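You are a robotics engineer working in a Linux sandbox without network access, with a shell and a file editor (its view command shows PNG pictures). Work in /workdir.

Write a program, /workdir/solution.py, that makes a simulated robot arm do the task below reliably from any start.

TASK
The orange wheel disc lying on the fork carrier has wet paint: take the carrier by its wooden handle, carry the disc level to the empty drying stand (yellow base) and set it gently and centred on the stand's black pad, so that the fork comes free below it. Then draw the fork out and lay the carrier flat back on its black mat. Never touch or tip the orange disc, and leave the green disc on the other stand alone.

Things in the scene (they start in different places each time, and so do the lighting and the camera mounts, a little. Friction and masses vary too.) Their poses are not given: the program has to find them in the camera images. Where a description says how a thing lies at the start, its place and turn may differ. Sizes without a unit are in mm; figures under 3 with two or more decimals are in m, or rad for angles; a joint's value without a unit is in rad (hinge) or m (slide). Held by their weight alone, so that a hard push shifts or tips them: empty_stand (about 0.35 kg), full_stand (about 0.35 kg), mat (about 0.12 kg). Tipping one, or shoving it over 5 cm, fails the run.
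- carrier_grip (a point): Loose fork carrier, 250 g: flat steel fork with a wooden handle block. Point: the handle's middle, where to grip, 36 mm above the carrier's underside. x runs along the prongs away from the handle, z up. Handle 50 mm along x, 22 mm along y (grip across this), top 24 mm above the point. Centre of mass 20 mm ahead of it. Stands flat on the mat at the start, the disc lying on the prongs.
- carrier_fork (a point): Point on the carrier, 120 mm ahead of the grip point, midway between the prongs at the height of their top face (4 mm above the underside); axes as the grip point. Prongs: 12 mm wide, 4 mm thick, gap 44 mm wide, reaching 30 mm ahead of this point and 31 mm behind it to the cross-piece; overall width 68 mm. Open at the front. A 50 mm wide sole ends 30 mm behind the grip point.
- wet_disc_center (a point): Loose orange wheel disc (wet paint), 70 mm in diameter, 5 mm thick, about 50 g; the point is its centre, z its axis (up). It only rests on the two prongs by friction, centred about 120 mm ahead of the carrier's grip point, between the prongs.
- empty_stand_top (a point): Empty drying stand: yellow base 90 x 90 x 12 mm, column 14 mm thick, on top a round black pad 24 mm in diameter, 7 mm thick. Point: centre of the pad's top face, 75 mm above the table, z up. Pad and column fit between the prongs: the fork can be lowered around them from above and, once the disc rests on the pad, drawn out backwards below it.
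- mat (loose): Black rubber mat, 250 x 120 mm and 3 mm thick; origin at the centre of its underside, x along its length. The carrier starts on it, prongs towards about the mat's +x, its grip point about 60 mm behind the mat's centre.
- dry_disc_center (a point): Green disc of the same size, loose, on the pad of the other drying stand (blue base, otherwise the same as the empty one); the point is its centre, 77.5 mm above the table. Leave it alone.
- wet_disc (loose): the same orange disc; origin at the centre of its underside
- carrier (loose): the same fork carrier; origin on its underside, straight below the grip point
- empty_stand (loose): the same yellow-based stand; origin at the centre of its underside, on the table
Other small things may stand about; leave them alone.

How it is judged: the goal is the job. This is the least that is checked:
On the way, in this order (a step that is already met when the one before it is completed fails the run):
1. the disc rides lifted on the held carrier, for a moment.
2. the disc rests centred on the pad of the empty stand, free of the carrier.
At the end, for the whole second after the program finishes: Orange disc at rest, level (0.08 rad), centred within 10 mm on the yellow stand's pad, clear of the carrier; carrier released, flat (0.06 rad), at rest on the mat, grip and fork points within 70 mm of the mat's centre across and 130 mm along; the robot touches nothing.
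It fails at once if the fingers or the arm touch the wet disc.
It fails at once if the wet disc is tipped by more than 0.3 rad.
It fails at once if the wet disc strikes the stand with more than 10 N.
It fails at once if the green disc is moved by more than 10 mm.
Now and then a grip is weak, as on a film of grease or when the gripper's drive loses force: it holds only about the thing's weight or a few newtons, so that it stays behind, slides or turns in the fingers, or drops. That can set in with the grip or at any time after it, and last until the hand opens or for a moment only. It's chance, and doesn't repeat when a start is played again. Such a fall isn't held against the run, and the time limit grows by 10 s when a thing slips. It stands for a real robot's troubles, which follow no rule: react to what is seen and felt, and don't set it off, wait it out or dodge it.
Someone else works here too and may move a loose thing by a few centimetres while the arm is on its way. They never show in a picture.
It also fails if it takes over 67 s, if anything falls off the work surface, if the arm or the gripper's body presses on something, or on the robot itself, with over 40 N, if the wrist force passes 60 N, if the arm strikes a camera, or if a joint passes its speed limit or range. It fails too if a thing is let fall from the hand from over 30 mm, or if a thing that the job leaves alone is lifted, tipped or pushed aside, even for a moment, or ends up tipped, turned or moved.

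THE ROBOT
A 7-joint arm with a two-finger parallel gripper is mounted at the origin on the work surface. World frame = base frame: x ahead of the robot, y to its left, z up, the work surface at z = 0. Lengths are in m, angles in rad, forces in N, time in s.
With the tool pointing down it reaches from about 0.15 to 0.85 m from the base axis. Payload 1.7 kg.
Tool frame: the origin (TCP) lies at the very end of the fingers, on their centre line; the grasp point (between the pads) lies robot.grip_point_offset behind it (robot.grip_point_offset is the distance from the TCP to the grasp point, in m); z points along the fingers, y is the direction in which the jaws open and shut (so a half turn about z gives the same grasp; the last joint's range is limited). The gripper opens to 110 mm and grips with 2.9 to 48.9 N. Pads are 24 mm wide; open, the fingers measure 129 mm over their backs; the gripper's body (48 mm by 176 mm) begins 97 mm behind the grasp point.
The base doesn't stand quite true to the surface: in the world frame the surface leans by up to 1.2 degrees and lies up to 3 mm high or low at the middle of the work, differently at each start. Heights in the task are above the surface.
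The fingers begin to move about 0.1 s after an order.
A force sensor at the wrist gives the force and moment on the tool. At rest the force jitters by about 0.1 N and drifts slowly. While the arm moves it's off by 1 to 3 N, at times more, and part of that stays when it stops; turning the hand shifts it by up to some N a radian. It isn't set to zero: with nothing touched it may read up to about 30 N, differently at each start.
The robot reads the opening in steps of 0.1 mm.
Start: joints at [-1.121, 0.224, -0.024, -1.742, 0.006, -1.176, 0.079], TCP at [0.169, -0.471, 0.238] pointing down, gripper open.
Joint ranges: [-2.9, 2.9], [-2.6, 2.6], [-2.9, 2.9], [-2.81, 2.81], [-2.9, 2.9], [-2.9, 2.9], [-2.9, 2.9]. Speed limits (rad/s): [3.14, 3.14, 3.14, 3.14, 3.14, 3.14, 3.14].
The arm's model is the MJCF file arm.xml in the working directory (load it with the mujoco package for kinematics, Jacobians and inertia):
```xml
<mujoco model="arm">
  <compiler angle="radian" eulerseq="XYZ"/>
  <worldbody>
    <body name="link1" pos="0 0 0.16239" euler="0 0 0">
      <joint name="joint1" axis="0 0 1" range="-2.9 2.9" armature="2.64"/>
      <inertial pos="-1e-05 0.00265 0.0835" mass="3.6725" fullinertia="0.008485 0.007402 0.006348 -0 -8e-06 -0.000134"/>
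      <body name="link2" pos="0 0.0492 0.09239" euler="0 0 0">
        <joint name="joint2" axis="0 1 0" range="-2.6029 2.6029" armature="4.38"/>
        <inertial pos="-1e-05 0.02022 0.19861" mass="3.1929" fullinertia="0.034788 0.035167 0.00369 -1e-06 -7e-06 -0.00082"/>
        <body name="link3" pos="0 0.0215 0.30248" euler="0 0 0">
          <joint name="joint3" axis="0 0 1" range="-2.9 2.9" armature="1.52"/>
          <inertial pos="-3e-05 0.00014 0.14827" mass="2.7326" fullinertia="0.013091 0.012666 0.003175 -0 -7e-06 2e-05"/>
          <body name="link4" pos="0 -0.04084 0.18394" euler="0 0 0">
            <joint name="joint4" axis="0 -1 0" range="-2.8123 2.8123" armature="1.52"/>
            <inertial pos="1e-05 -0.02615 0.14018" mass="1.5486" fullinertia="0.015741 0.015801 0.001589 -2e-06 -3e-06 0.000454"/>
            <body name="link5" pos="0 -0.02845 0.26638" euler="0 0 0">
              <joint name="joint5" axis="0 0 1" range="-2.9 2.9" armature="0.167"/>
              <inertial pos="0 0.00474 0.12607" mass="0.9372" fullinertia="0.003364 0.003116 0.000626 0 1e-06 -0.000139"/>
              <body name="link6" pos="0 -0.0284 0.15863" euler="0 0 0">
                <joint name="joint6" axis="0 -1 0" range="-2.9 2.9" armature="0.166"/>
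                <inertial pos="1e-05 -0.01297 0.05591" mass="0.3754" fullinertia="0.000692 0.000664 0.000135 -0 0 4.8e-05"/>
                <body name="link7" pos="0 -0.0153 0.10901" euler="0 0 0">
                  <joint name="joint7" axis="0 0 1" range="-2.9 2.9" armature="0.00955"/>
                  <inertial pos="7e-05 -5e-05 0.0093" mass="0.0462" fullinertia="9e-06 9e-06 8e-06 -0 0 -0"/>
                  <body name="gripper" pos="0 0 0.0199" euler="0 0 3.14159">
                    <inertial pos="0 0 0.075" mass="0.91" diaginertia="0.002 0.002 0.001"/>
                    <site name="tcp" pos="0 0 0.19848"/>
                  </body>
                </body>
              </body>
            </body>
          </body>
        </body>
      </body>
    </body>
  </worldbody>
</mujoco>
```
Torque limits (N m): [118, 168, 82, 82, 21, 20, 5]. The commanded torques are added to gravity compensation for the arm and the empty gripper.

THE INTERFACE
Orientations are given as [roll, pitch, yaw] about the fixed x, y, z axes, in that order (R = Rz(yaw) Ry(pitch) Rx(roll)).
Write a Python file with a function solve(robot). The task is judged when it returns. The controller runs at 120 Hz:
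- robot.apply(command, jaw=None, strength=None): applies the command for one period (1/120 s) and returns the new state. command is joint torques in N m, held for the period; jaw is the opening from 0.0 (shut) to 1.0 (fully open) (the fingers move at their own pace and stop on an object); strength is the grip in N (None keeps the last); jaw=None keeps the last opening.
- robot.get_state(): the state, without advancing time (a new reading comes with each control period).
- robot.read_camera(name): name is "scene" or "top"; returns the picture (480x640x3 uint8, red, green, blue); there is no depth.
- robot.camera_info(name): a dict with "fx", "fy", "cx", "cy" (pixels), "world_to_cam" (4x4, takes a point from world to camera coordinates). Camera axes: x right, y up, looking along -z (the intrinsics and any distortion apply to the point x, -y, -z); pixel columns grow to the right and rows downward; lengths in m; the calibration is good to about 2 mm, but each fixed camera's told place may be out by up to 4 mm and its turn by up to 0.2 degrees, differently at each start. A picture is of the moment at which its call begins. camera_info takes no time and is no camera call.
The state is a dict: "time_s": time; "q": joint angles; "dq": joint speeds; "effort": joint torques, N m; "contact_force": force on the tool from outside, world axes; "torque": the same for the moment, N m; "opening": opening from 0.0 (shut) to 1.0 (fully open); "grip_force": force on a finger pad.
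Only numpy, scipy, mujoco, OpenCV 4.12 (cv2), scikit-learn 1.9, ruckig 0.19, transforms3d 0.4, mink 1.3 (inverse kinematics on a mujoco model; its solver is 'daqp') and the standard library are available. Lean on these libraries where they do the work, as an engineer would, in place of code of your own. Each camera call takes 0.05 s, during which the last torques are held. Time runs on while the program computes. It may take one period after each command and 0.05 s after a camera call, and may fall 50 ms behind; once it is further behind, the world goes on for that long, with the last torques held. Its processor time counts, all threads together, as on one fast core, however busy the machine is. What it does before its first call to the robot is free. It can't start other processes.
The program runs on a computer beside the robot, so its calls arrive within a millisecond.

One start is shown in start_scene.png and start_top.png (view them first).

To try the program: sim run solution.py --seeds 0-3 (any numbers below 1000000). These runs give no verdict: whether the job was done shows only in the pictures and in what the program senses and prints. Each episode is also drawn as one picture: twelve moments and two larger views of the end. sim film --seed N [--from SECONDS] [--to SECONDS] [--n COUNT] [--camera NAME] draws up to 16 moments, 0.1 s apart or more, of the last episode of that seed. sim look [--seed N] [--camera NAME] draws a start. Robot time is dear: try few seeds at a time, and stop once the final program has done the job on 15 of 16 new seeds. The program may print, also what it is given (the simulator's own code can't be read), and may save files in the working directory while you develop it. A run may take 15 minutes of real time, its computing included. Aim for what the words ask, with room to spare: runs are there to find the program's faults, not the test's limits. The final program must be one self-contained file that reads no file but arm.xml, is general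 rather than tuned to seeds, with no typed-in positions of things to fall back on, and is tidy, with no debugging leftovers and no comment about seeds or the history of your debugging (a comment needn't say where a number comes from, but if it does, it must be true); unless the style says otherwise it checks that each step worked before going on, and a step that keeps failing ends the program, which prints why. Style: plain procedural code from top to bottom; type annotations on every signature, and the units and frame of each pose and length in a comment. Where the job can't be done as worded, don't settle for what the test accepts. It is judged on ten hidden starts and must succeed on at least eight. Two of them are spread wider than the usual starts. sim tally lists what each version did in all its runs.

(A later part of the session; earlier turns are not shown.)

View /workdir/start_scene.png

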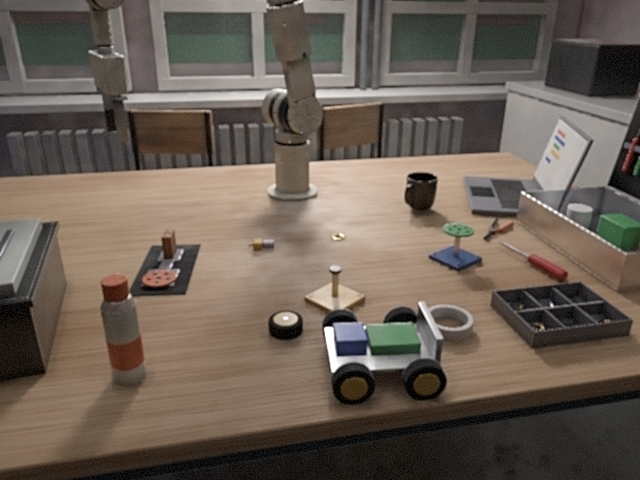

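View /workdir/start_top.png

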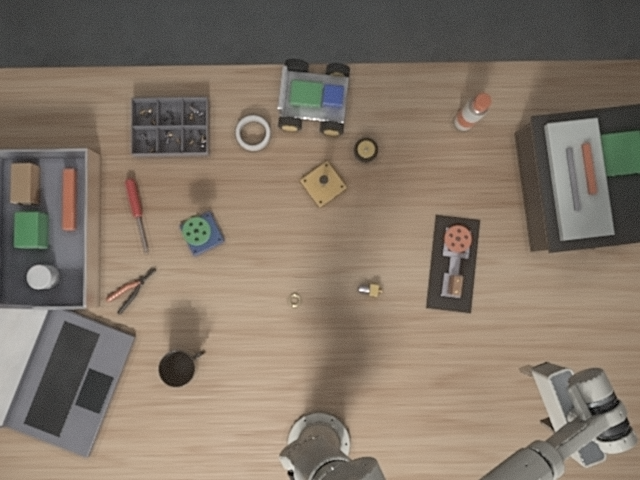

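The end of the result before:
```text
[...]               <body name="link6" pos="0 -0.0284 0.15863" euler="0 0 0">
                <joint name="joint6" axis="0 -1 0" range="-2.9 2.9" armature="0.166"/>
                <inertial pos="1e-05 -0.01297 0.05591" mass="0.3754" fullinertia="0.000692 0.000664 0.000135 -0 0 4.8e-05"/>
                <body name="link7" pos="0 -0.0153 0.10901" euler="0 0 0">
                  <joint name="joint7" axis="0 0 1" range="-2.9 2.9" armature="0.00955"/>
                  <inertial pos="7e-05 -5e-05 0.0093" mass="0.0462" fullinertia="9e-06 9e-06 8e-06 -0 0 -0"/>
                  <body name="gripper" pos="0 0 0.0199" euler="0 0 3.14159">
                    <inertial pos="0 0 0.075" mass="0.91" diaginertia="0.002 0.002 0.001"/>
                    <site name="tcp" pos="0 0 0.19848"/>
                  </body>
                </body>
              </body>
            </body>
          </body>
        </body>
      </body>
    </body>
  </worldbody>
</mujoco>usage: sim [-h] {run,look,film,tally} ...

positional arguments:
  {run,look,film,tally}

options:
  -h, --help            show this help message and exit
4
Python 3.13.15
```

```bash
cd /workdir; for c in run look film tally; do sim $c --help; done; ls pics; for s in 1 2 3 4 5 6; do sim look --seed $s --camera top; sim look --seed $s --camera scene; done; ls pics
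```

```text
usage: sim run [-h] [--seeds SEEDS] [--film] program

positional arguments:
  program

options:
  -h, --help     show this help message and exit
  --seeds SEEDS
  --film
usage: sim look [-h] [--seed SEED] [--camera CAMERA]

options:
  -h, --help       show this help message and exit
  --seed SEED
  --camera CAMERA
usage: sim film [-h] [--seed SEED] [--from START] [--to STOP] [--n N]
                [--camera CAMERA]

options:
  -h, --help       show this help message and exit
  --seed SEED
  --from START
  --to STOP
  --n N
  --camera CAMERA
usage: sim tally [-h] [program]

positional arguments:
  program

options:
  -h, --help  show this help message and exit
picture: /workdir/pics/look_1.png
picture: /workdir/pics/look_2.png
picture: /workdir/pics/look_3.png
picture: /workdir/pics/look_4.png
picture: /workdir/pics/look_5.png
picture: /workdir/pics/look_6.png
picture: /workdir/pics/look_7.png
picture: /workdir/pics/look_8.png
picture: /workdir/pics/look_9.png
picture: /workdir/pics/look_10.png
picture: /workdir/pics/look_11.png
picture: /workdir/pics/look_12.png
look_1.png
look_10.png
look_11.png
look_12.png
look_2.png
look_3.png
look_4.png
look_5.png
look_6.png
look_7.png
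look_8.png
look_9.png
```

```bash
cd /workdir; python -c "
import cv2,numpy as np
im=[cv2.imread(f'pics/look_{i}.png') for i in range(1,13)]
print(im[0].shape)
cv2.imwrite('m1.png',np.vstack([np.hstack(im[0:6:2]),np.hstack(im[6:12:2])]))
cv2.imwrite('m2.png',np.vstack([np.hstack(im[1:6:2]),np.hstack(im[7:12:2])]))
"
```

View /workdir/m1.png

View /workdir/m2.png

```text
(480, 640, 3)
```

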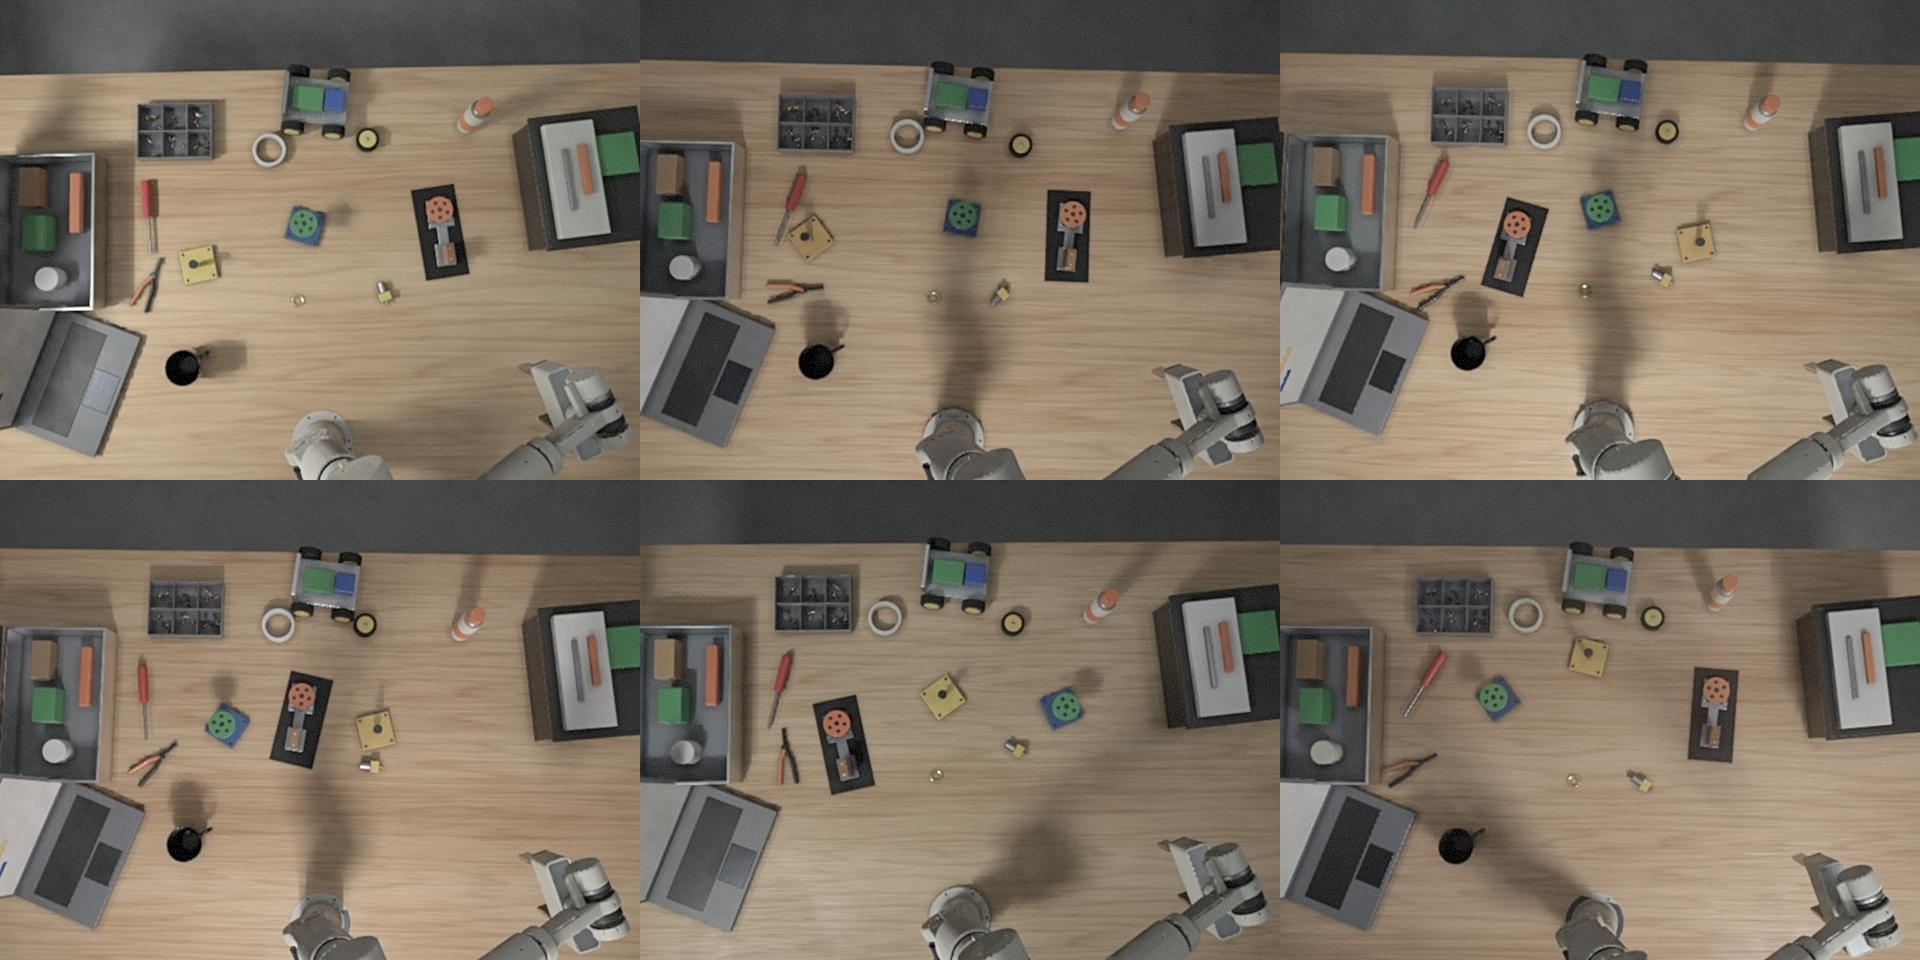

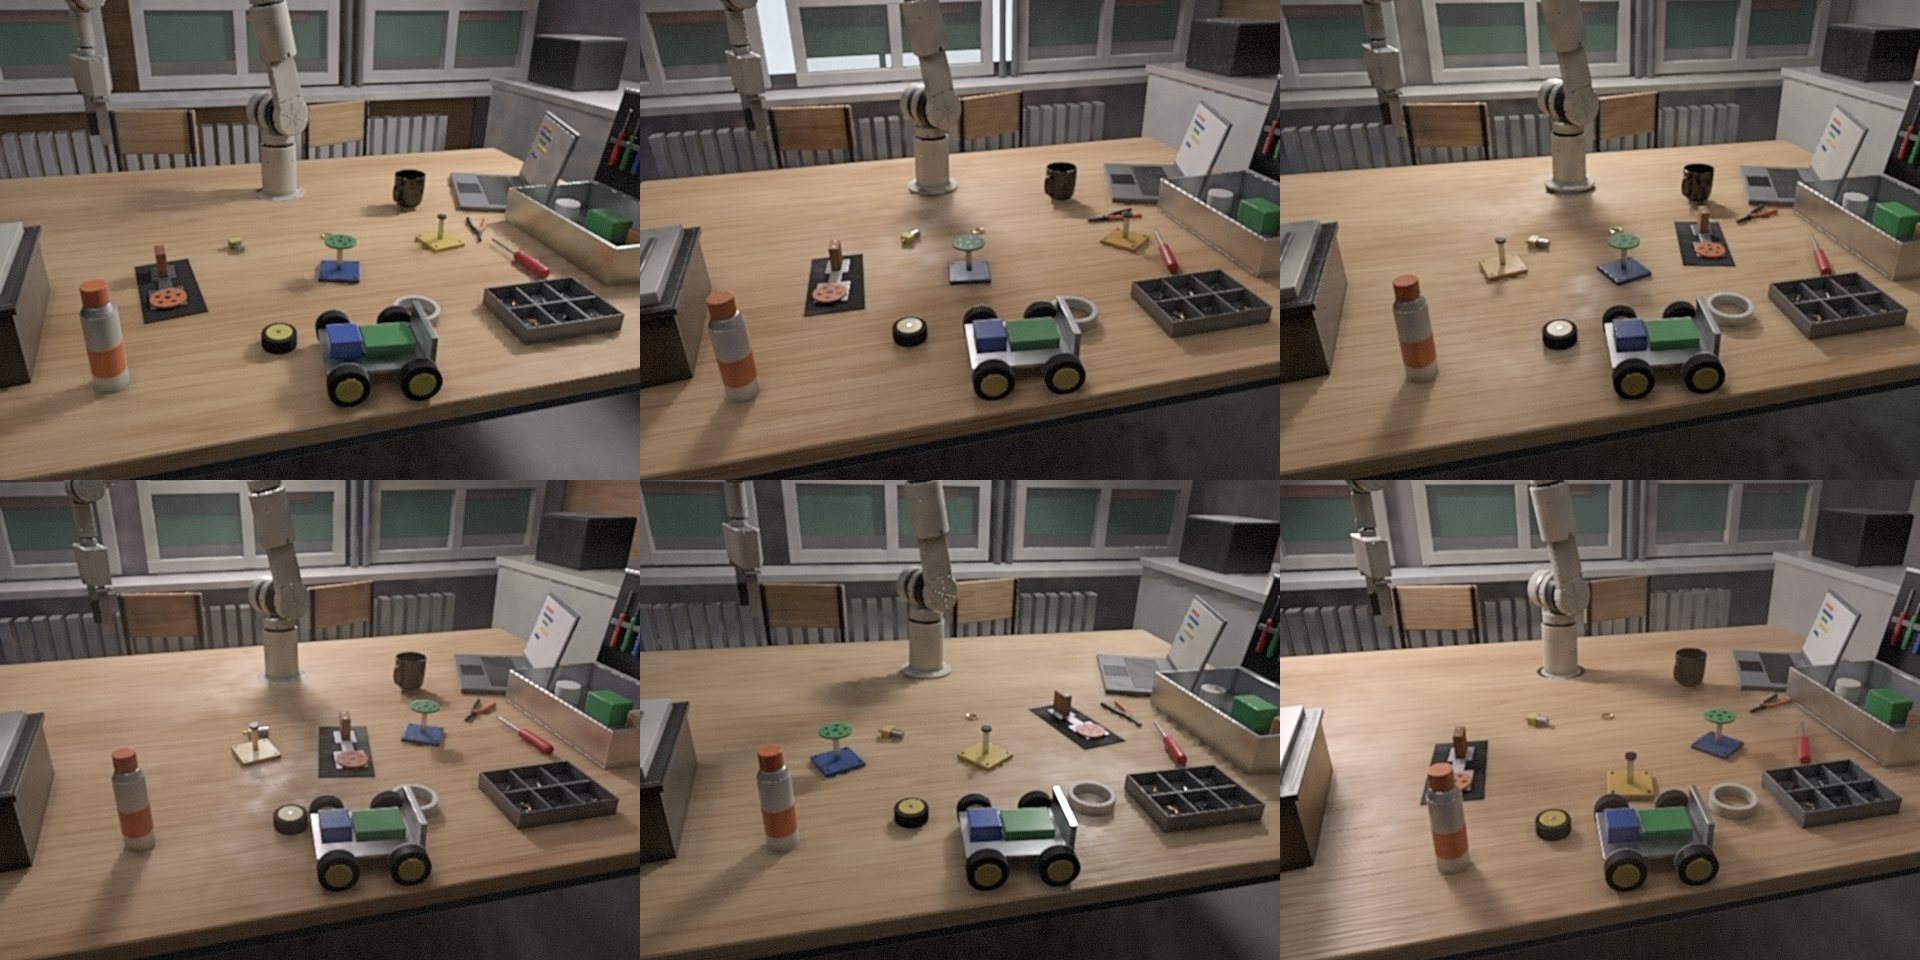

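```bash
cd /workdir; mkdir -p data; cat > probe.py <<'E'
import numpy as np, pickle, time, os
def solve(robot):
    s=robot.get_state()
    print(s, robot.grip_point_offset, [a for a in dir(robot) if not a.startswith('_')])
    d={'info':{c:robot.camera_info(c) for c in('top','scene')},'top':[],'scene':[],'s':s}
    print(d['info'])
    for i in range(3):
        for c in('top','scene'):
            d[c].append(robot.read_camera(c))
    print(robot.get_state())
    n=len(os.listdir('data'))
    pickle.dump(d,open(f'data/p{time.time_ns()}.pkl','wb'))
E
time sim run probe.py --seeds 0-1; ls data; sim tally
```

```text
seed 0: ran (1.6 s)
  peaks (forces smoothed over 0.04 s; joint_speed as a share of its limit): {'wrist_N': 0.02, 'joint_speed': 0.0}
  printed:
    {'time_s': 0.0, 'q': array([-1.12130304,  0.22426166, -0.02383838, -1.7429793 ,  0.00580232,
           -1.1757862 ,  0.07921468]), 'dq': array([-0.00329247, -0.00136469, -0.00271339, -0.00010659,  0.00154592,
            0.00504067,  0.00049948]), 'effort': array([-1.17985105e-01, -1.82231230e+01, -7.55205874e-01,  1.04783444e+01,
           -4.80181899e-01,  4.29972601e-02,  5.93131170e-03]), 'contact_force': array([  7.3324439 ,  14.29022749, -23.94871427]), 'torque': array([ 0.4691816 , -0.02165666,  0.12865183]), 'grip_force': 0.0, 'opening': 0.9999184339314845} 0.0115 ['Unreachable', 'apply', 'camera_info', 'get_state', 'grip_point_offset', 'read_camera']
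    {'top': {'fx': 546.6363608695849, 'fy': 546.6363608695849, 'cx': 317.74857773698295, 'cy': 240.11899282300726, 'world_to_cam': array([[-5.93721715e-03, -9.99938078e-01, -9.41223899e-03,
            -9.68601362e-04],
           [ 9.97942224e-01, -6.52577864e-03,  6.37866142e-02,
            -5.26528783e-01],
           [-6.38440865e-02, -9.01415573e-03,  9.97919174e-01,
            -1.41944618e+00],
           [ 0.00000000e+00,  0.00000000e+00,  0.00000000e+00,
             1.00000000e+00]])}, 'scene': {'fx': 536.8938881681868, 'fy': 536.8938881681868, 'cx': 325.6314997259173, 'cy': 236.7019947233838, 'world_to_cam': array([[ 0.22324459,  0.97464129,  0.01536923, -0.12544803],
           [-0.41961535,  0.08185885,  0.90400337,  0.14977536],
           [ 0.8798209 , -0.20826302,  0.42724899, -1.68805602],
           [ 0.        ,  0.        ,  0.        ,  1.        ]])}}
    {'time_s': 0.3, 'q': array([-1.12129748,  0.2242715 , -0.02384531, -1.74298545,  0.00580795,
           -1.17577931,  0.07920618]), 'dq': array([ 0.0021105 , -0.00029186,  0.00169102, -0.00143946, -0.00318926,
            0.0013796 ,  0.00043076]), 'effort': array([-1.14955235e-01, -1.81637326e+01, -7.62382387e-01,  1.04885867e+01,
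           -4.86967306e-01,  2.00306202e-02, -1.50718592e-03]), 'contact_force': array([  7.2569649 ,  14.31445339, -24.01533469]), 'torque': array([ 0.4760293 , -0.01793284,  0.12231327]), 'grip_force': 0.0, 'opening': 0.9999184339314845}
seed 1: ran (1.6 s)
  peaks (forces smoothed over 0.04 s; joint_speed as a share of its limit): {'wrist_N': 0.03, 'joint_speed': 0.0}
  printed:
    {'time_s': 0.0, 'q': array([-1.12130996,  0.22427417, -0.02386472, -1.74298736,  0.00580601,
           -1.17575729,  0.07919618]), 'dq': array([-0.00281393, -0.00015022,  0.00352621,  0.00272305,  0.00195692,
            0.00255903,  0.00143748]), 'effort': array([ 2.64653967e-01, -1.83310510e+01, -5.36078355e-01,  1.04584731e+01,
           -4.41718785e-01,  3.57936780e-02,  5.83115850e-03]), 'contact_force': array([  2.18255235, -13.48263983,  -6.17170494]), 'torque': array([ 0.03723362, -0.01439338,  0.02686828]), 'grip_force': 0.0, 'opening': 0.9999184339314845} 0.0115 ['Unreachable', 'apply', 'camera_info', 'get_state', 'grip_point_offset', 'read_camera']
    {'top': {'fx': 546.6363608695849, 'fy': 546.6363608695849, 'cx': 317.74857773698295, 'cy': 240.11899282300726, 'world_to_cam': array([[-2.02390084e-02, -9.99795163e-01, -1.24464214e-04,
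             1.95337940e-02],
           [ 9.98248560e-01, -2.02146218e-02,  5.55983935e-02,
            -5.24474820e-01],
           [-5.55895209e-02,  1.00101013e-03,  9.98453205e-01,
            -1.44453182e+00],
           [ 0.00000000e+00,  0.00000000e+00,  0.00000000e+00,
             1.00000000e+00]])}, 'scene': {'fx': 536.8938881681868, 'fy': 536.8938881681868, 'cx': 325.6314997259173, 'cy': 236.7019947233838, 'world_to_cam': array([[ 0.24762093,  0.96885269,  0.0028864 , -0.14604182],
           [-0.37949448,  0.09424982,  0.92038085,  0.13465071],
           [ 0.89144143, -0.22900093,  0.39101247, -1.68208354],
           [ 0.        ,  0.        ,  0.        ,  1.        ]])}}
    {'time_s': 0.3, 'q': array([-1.12131703,  0.22426021, -0.02387403, -1.74298241,  0.00581924,
           -1.17576218,  0.07919346]), 'dq': array([ 0.00373807, -0.00012132, -0.00191687,  0.00126063, -0.00362789,
           -0.00069255,  0.0011651 ]), 'effort': array([ 2.58075564e-01, -1.82910145e+01, -5.50447560e-01,  1.04610953e+01,
           -4.54895963e-01,  8.92895493e-03, -3.36223938e-04]), 'contact_force': array([  2.07585908, -13.57734675,  -6.20890019]), 'torque': array([ 0.02340059, -0.00244727,  0.03182325]), 'grip_force': 0.0, 'opening': 0.9999184339314845}
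2 run
p1799224022214830725.pkl
p1799224023266798154.pkl
version 1, probe.py: 2 runs, on seeds 0-1; peak wrist force 0 N, highest fall 0 mm, largest shift of a thing to be left alone 0 mm
The program as it stands hasn't run.

real	0m3.675s
user	0m0.027s
sys	0m0.019s
```

```bash
cd /workdir; python -c "
import cv2,numpy as np,pickle,glob
rows=[]
for f,cs in zip(sorted(glob.glob('data/p*.pkl')),[[(453,263),(324,183),(165,268),(335,288)],[(440,232),(199,265),(170,285),(440,235)]]):
    d=pickle.load(open(f,'rb'))
    r=[]
    for c,(u,v) in zip(['top','top','scene','scene'],cs):
        im=d[c][0][v-55:v+55,u-40:u+40,::-1]
        r.append(cv2.resize(im,None,fx=6,fy=6,interpolation=cv2.INTER_CUBIC))
    rows.append(np.hstack(r))
    a=np.array(d['top']).astype(float);print(a.std(0,ddof=1).mean(), np.linalg.inv(d['info']['top']['world_to_cam'])[:3,3], np.linalg.inv(d['info']['scene']['world_to_cam'])[:3,3])
cv2.imwrite('m1.png',np.vstack(rows))
"
```

View /workdir/m1.png

```text
2.4736681270594696 [0.44365075 0.01037372 1.47145981] [ 1.58674117 -0.2563965   0.53420724]
2.415598669873591 [ 0.43481631 -0.01719966  1.45006893] [ 1.5760406  -0.24155327  0.58775084]
```

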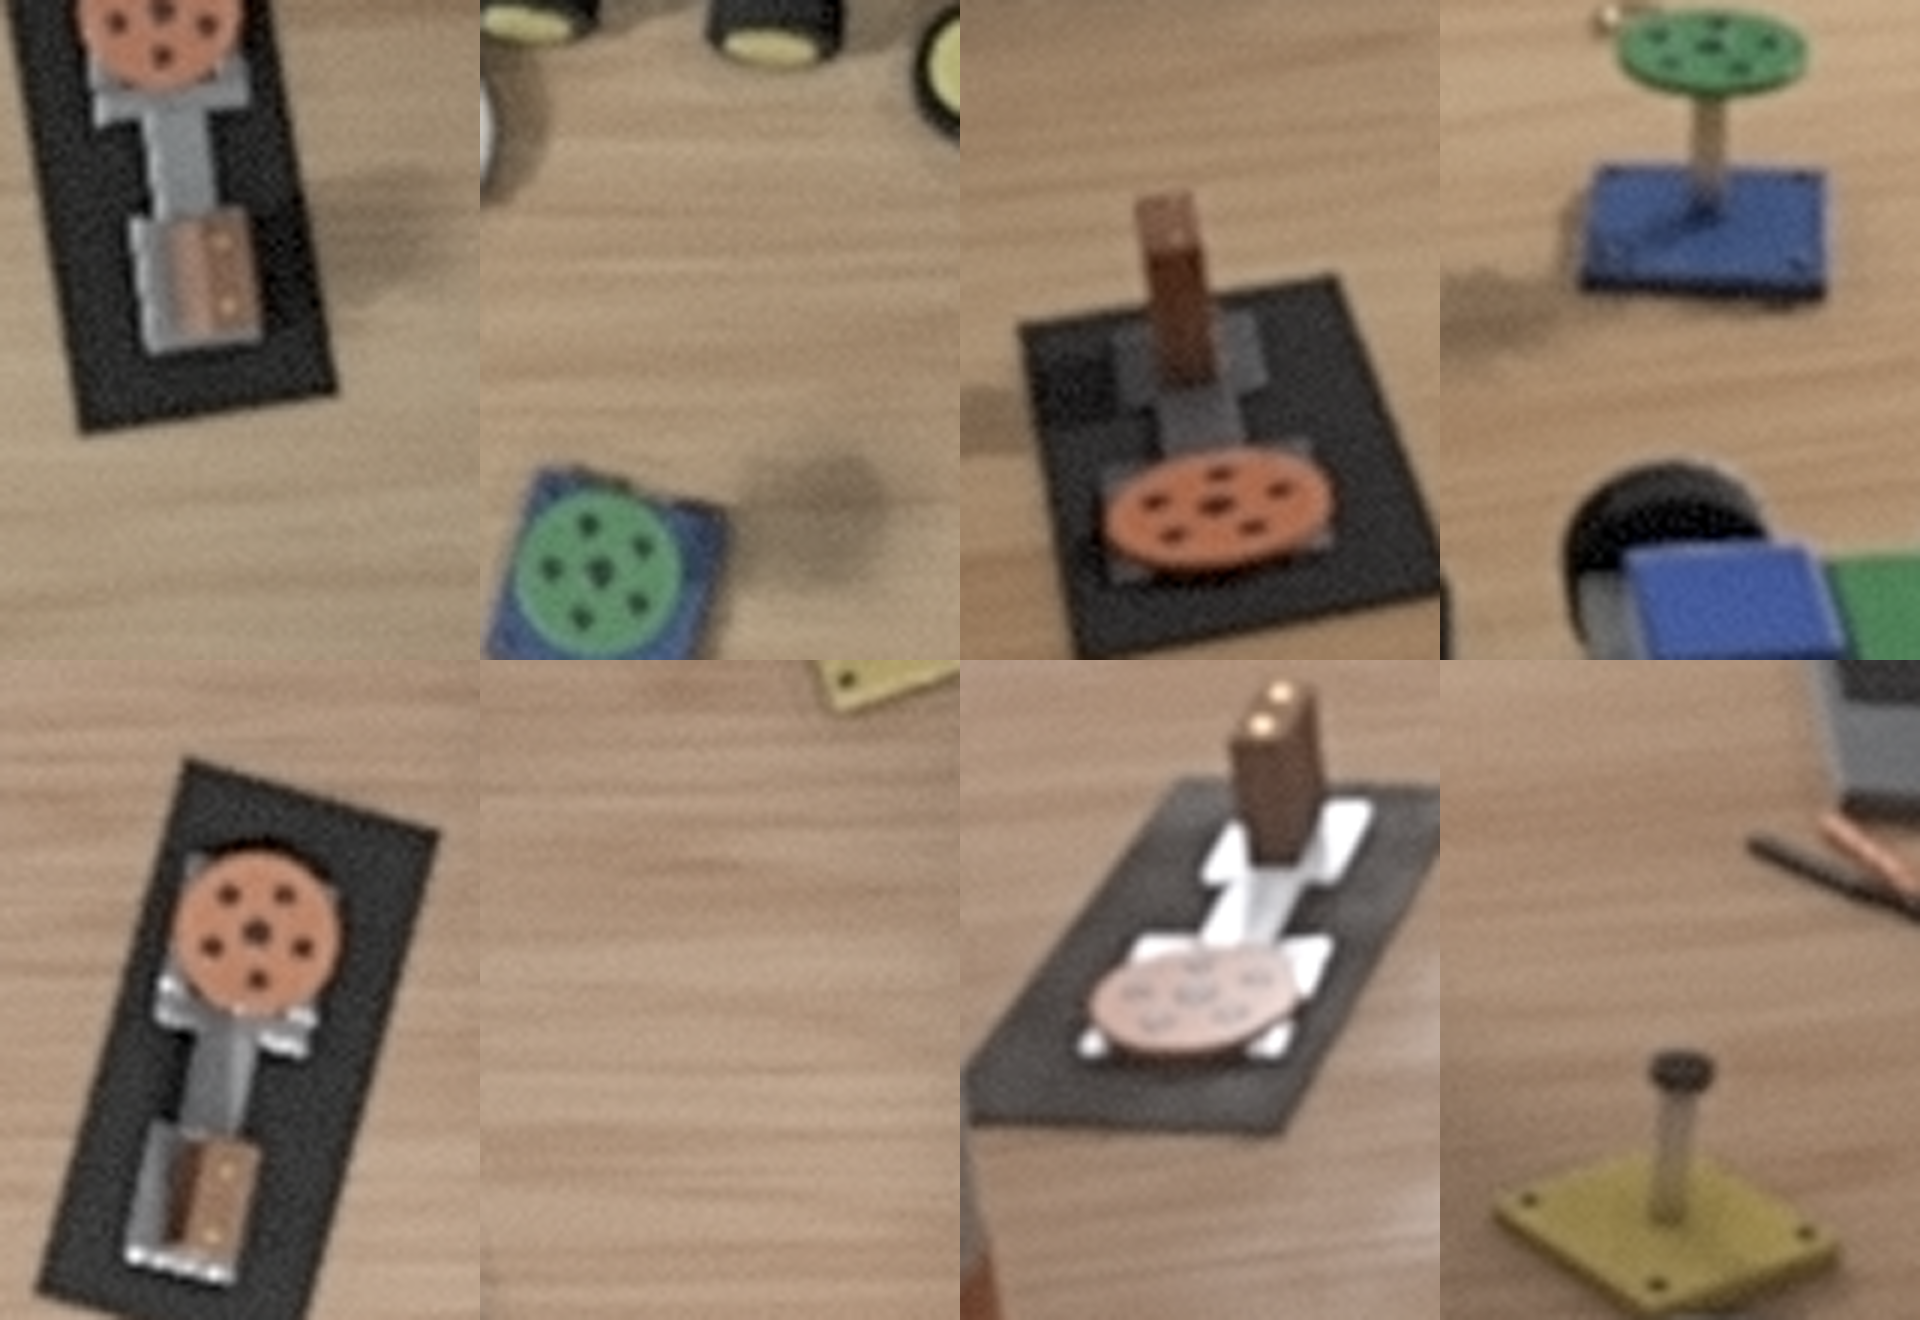

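```bash
cd /workdir; mkdir -p looks; for s in $(seq 10 57); do p=$(sim look --seed $s --camera top | awk '{print $2}'); cp $p looks/top_$s.png; done; python -c "
import cv2,numpy as np
im=[cv2.imread(f'looks/top_{i}.png')[90:400,120:520] for i in range(10,58)]
for k in range(2):
  cv2.imwrite(f'm{k+1}.png',np.vstack([np.hstack(im[24*k+r*6:24*k+r*6+6]) for r in range(4)]))
"; sim tally
```

View /workdir/m1.png

View /workdir/m2.png

```text
version 1, probe.py: 2 runs, on seeds 0-1; peak wrist force 0 N, highest fall 0 mm, largest shift of a thing to be left alone 0 mm
The program as it stands hasn't run.
```

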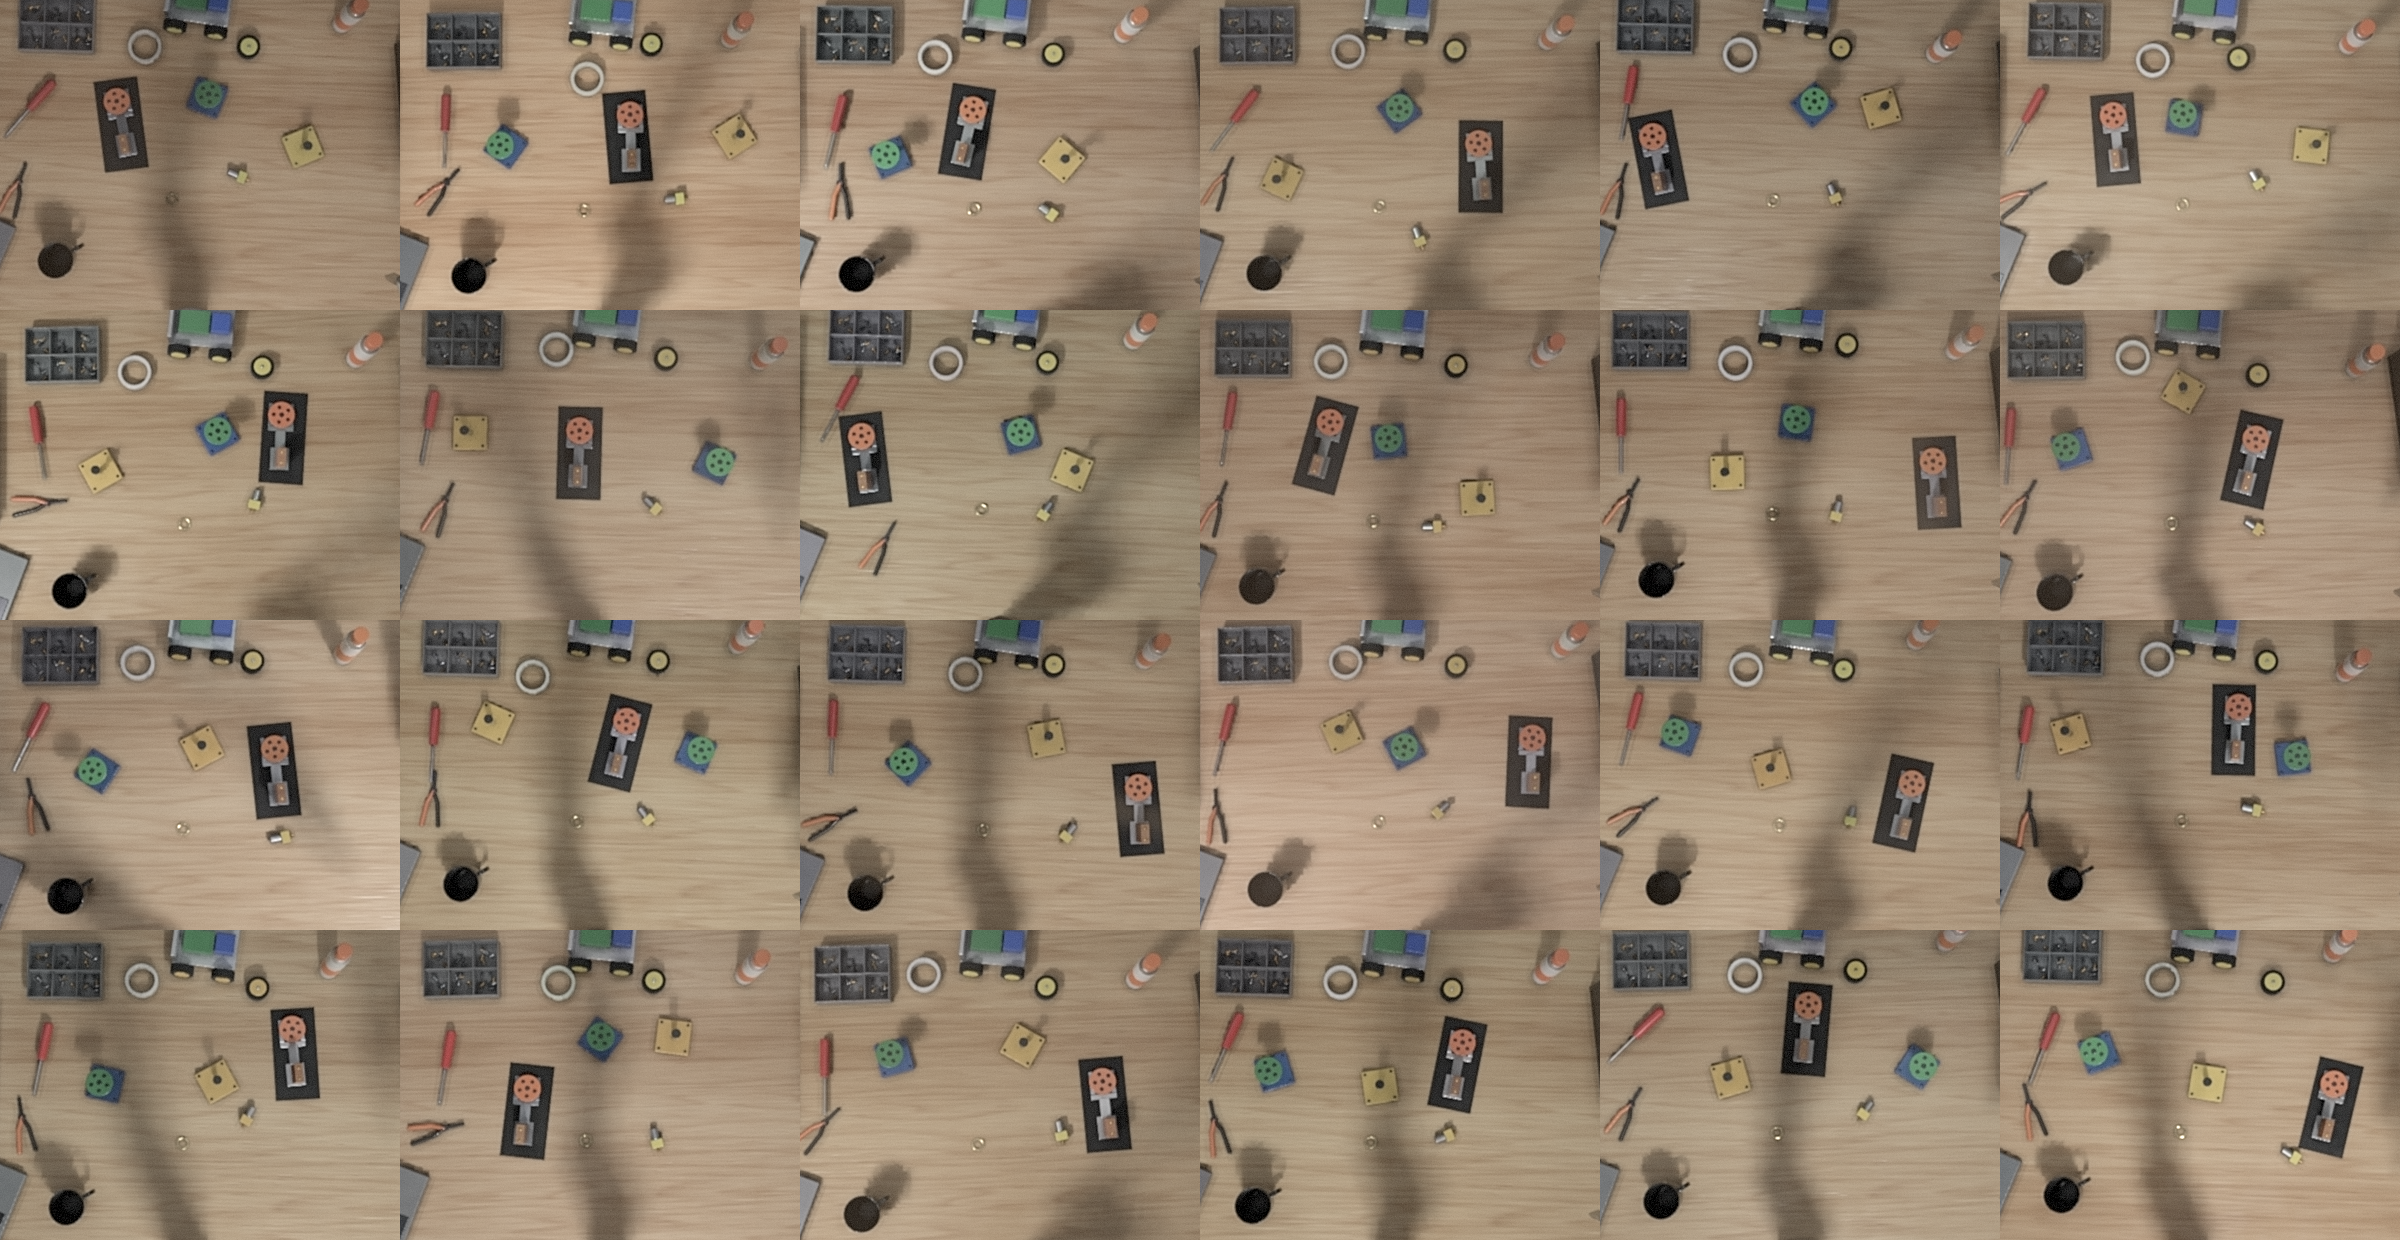

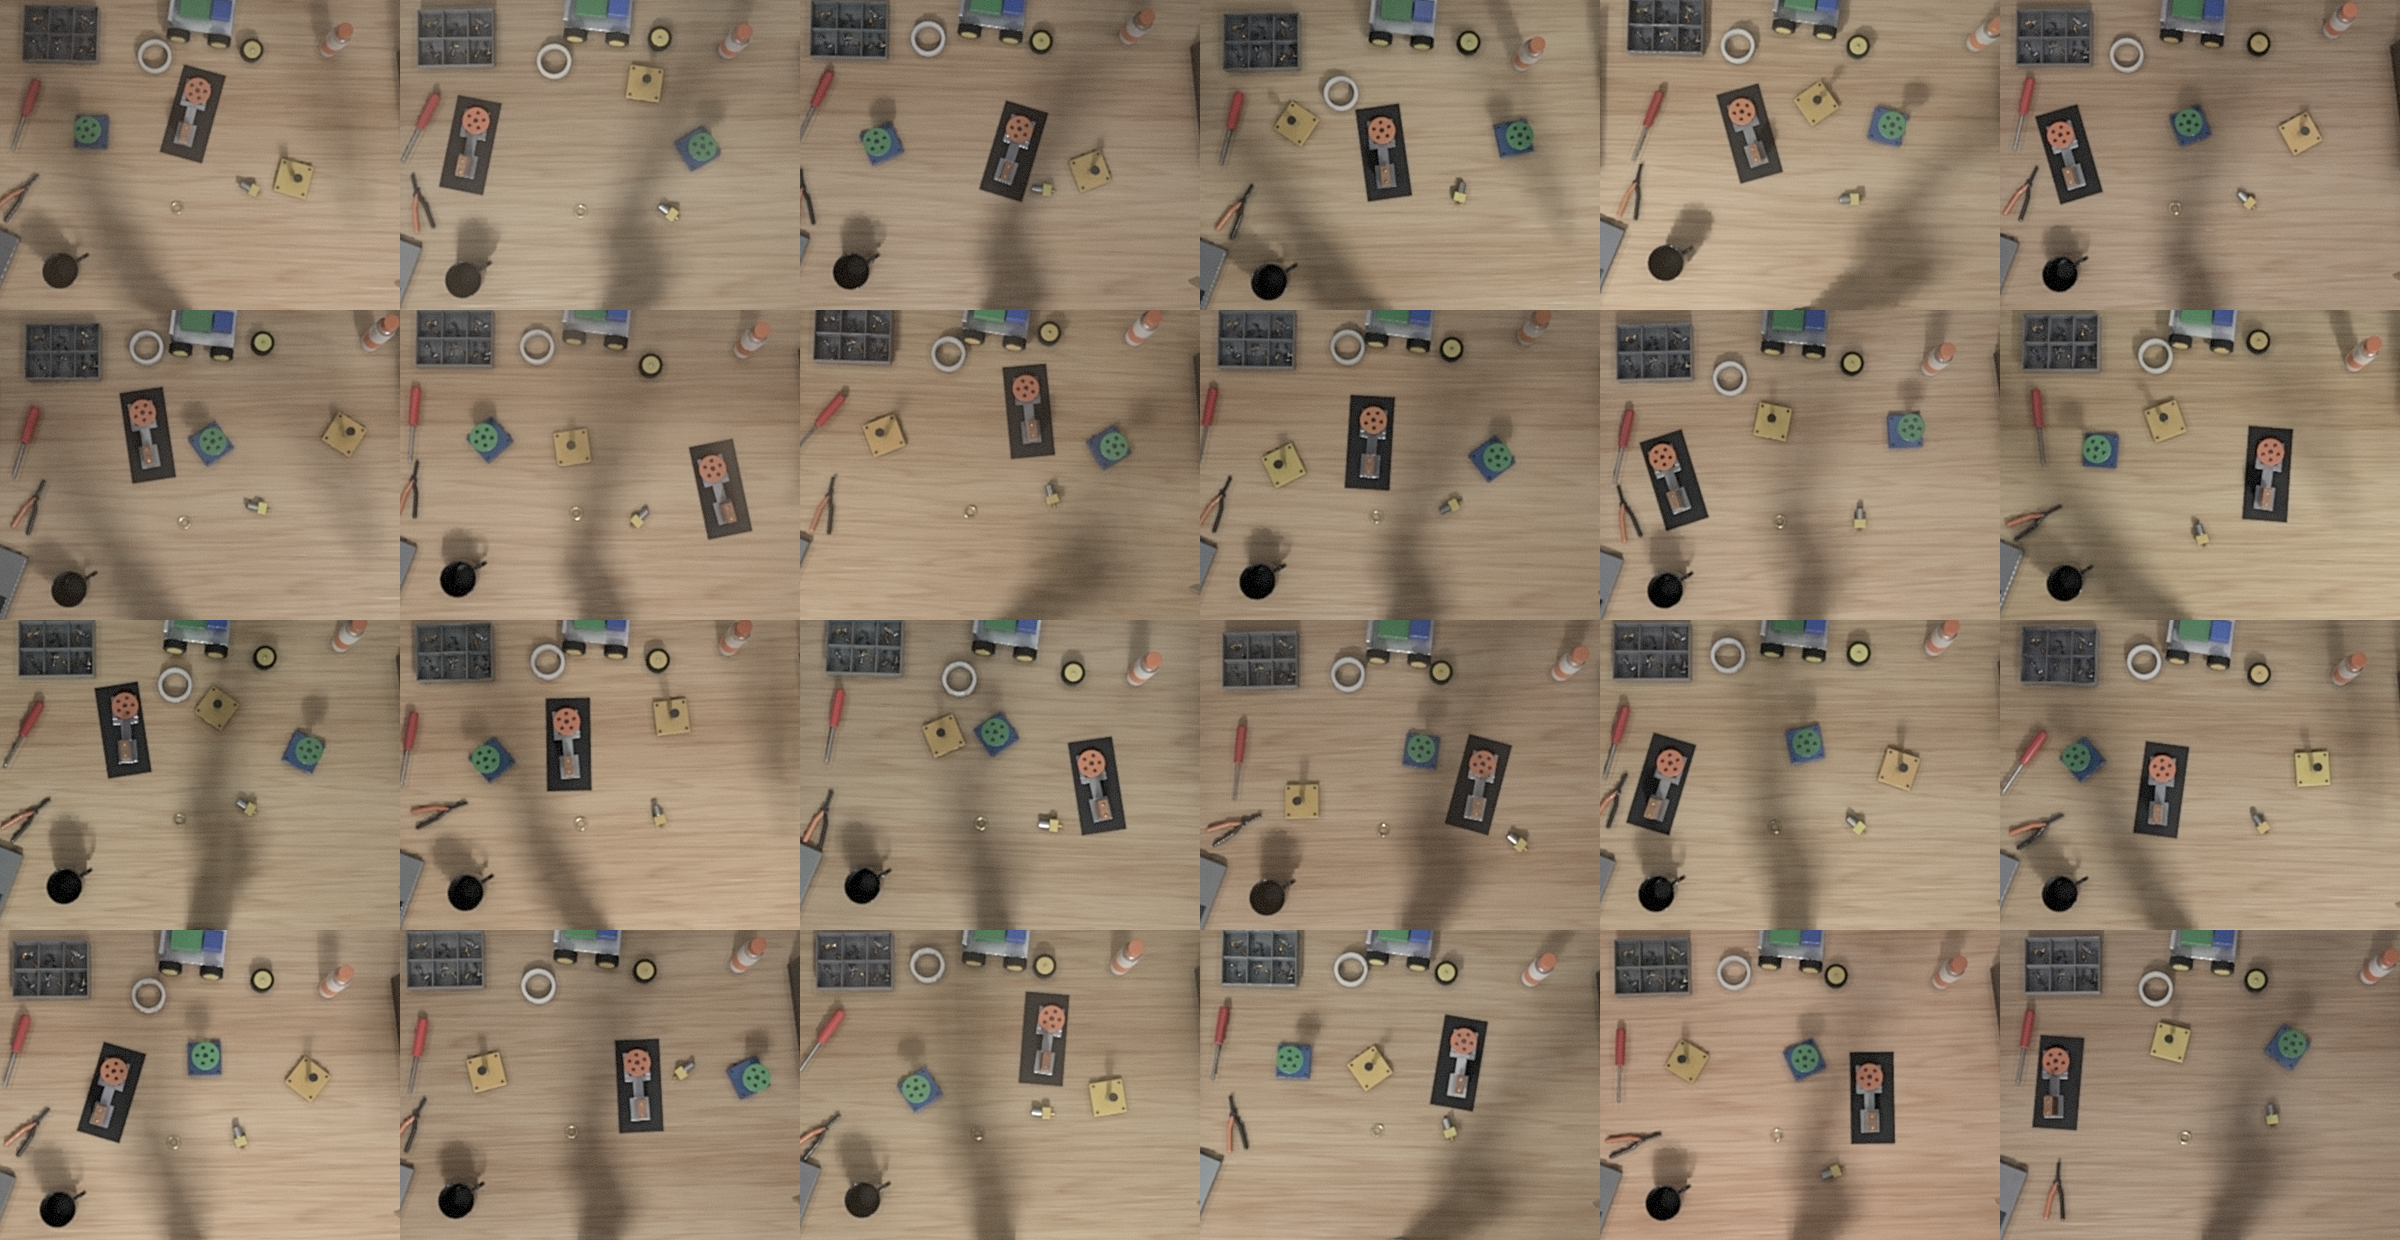

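```bash
cd /workdir; cat > t0.py <<'E'
import cv2,numpy as np,pickle,glob,mujoco
m=mujoco.MjModel.from_xml_path('arm.xml');d=mujoco.MjData(m)
d.qpos[:]=[-1.121, 0.224, -0.024, -1.742, 0.006, -1.176, 0.079];mujoco.mj_forward(m,d)
print(d.site_xpos,d.site_xmat.reshape(3,3),d.xpos)
out=[]
for f in sorted(glob.glob('data/p*.pkl')):
    D=pickle.load(open(f,'rb'));I=D['info']['top'];T=I['world_to_cam']
    im=np.mean(D['top'],0).astype(np.float32)
    def proj(P):
        c=P@T[:3,:3].T+T[:3,3];return np.stack([I['cx']+I['fx']*c[...,0]/-c[...,2],I['cy']+I['fy']*c[...,1]/c[...,2]],-1).astype(np.float32)
    xs,ys=np.meshgrid(np.arange(.2,.75,.002),np.arange(-.5,.5,.002),indexing='ij')
    uv=proj(np.stack([xs,ys,0*xs+.007],-1));o=cv2.remap(im,uv,None,cv2.INTER_LINEAR)
    n,l,st,c=cv2.connectedComponentsWithStats((o.mean(2)<70).astype(np.uint8))
    for k in range(1,n):
        p=np.stack([xs[l==k],ys[l==k]],1).astype(np.float32);r=cv2.minAreaRect(p)
        if abs(max(r[1])-.25)<.02 and abs(min(r[1])-.12)<.02:
            a=np.radians(r[2]+(90 if r[1][0]<r[1][1] else 0));a=(a+np.pi/2)%np.pi-np.pi/2;print(r,a)
            X,Y=np.meshgrid(np.arange(-.14,.14,.0002),np.arange(.07,-.07,-.0002))
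            P=np.stack([r[0][0]+X*np.cos(a)-Y*np.sin(a),r[0][1]+X*np.sin(a)+Y*np.cos(a),0*X+.007],-1)
            o2=cv2.remap(im,proj(P),None,cv2.INTER_CUBIC)[...,::-1].clip(0,255).astype(np.uint8).copy()
            for x in range(0,1400,50):
                for y in range(0,700,50): cv2.circle(o2,(x,y),2,(0,255,0),-1)
            out.append(o2)
cv2.imwrite('m1.png',np.vstack(out))
E
python t0.py
```

View /workdir/m1.png

```text
[[ 0.16918933 -0.47057175  0.23841754]] [[ 3.38280226e-01 -9.41045422e-01  4.91399314e-05]
 [-9.41045356e-01 -3.38280182e-01  3.94196344e-04]
 [-3.54333600e-04 -1.79591733e-04 -9.99999921e-01]] [[ 0.          0.          0.        ]
 [ 0.          0.          0.16239   ]
 [ 0.04430636  0.02139128  0.25478   ]
 [ 0.09288102 -0.02976819  0.54970306]
 [ 0.07346297 -0.0834539   0.72926534]
 [ 0.14874598 -0.31928671  0.62687851]
 [ 0.1831179  -0.46440504  0.56581069]
 [ 0.1691786  -0.47065783  0.45679753]
 [ 0.16917958 -0.47064999  0.43689753]]
((0.5420635938644409, -0.3196578025817871), (0.24542197585105896, 0.11753842979669571), 7.90715217590332) 0.1380058399257469
((0.5167101621627808, -0.32454389333724976), (0.11565212160348892, 0.24420824646949768), 73.2497329711914) -0.2923473102409577
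```

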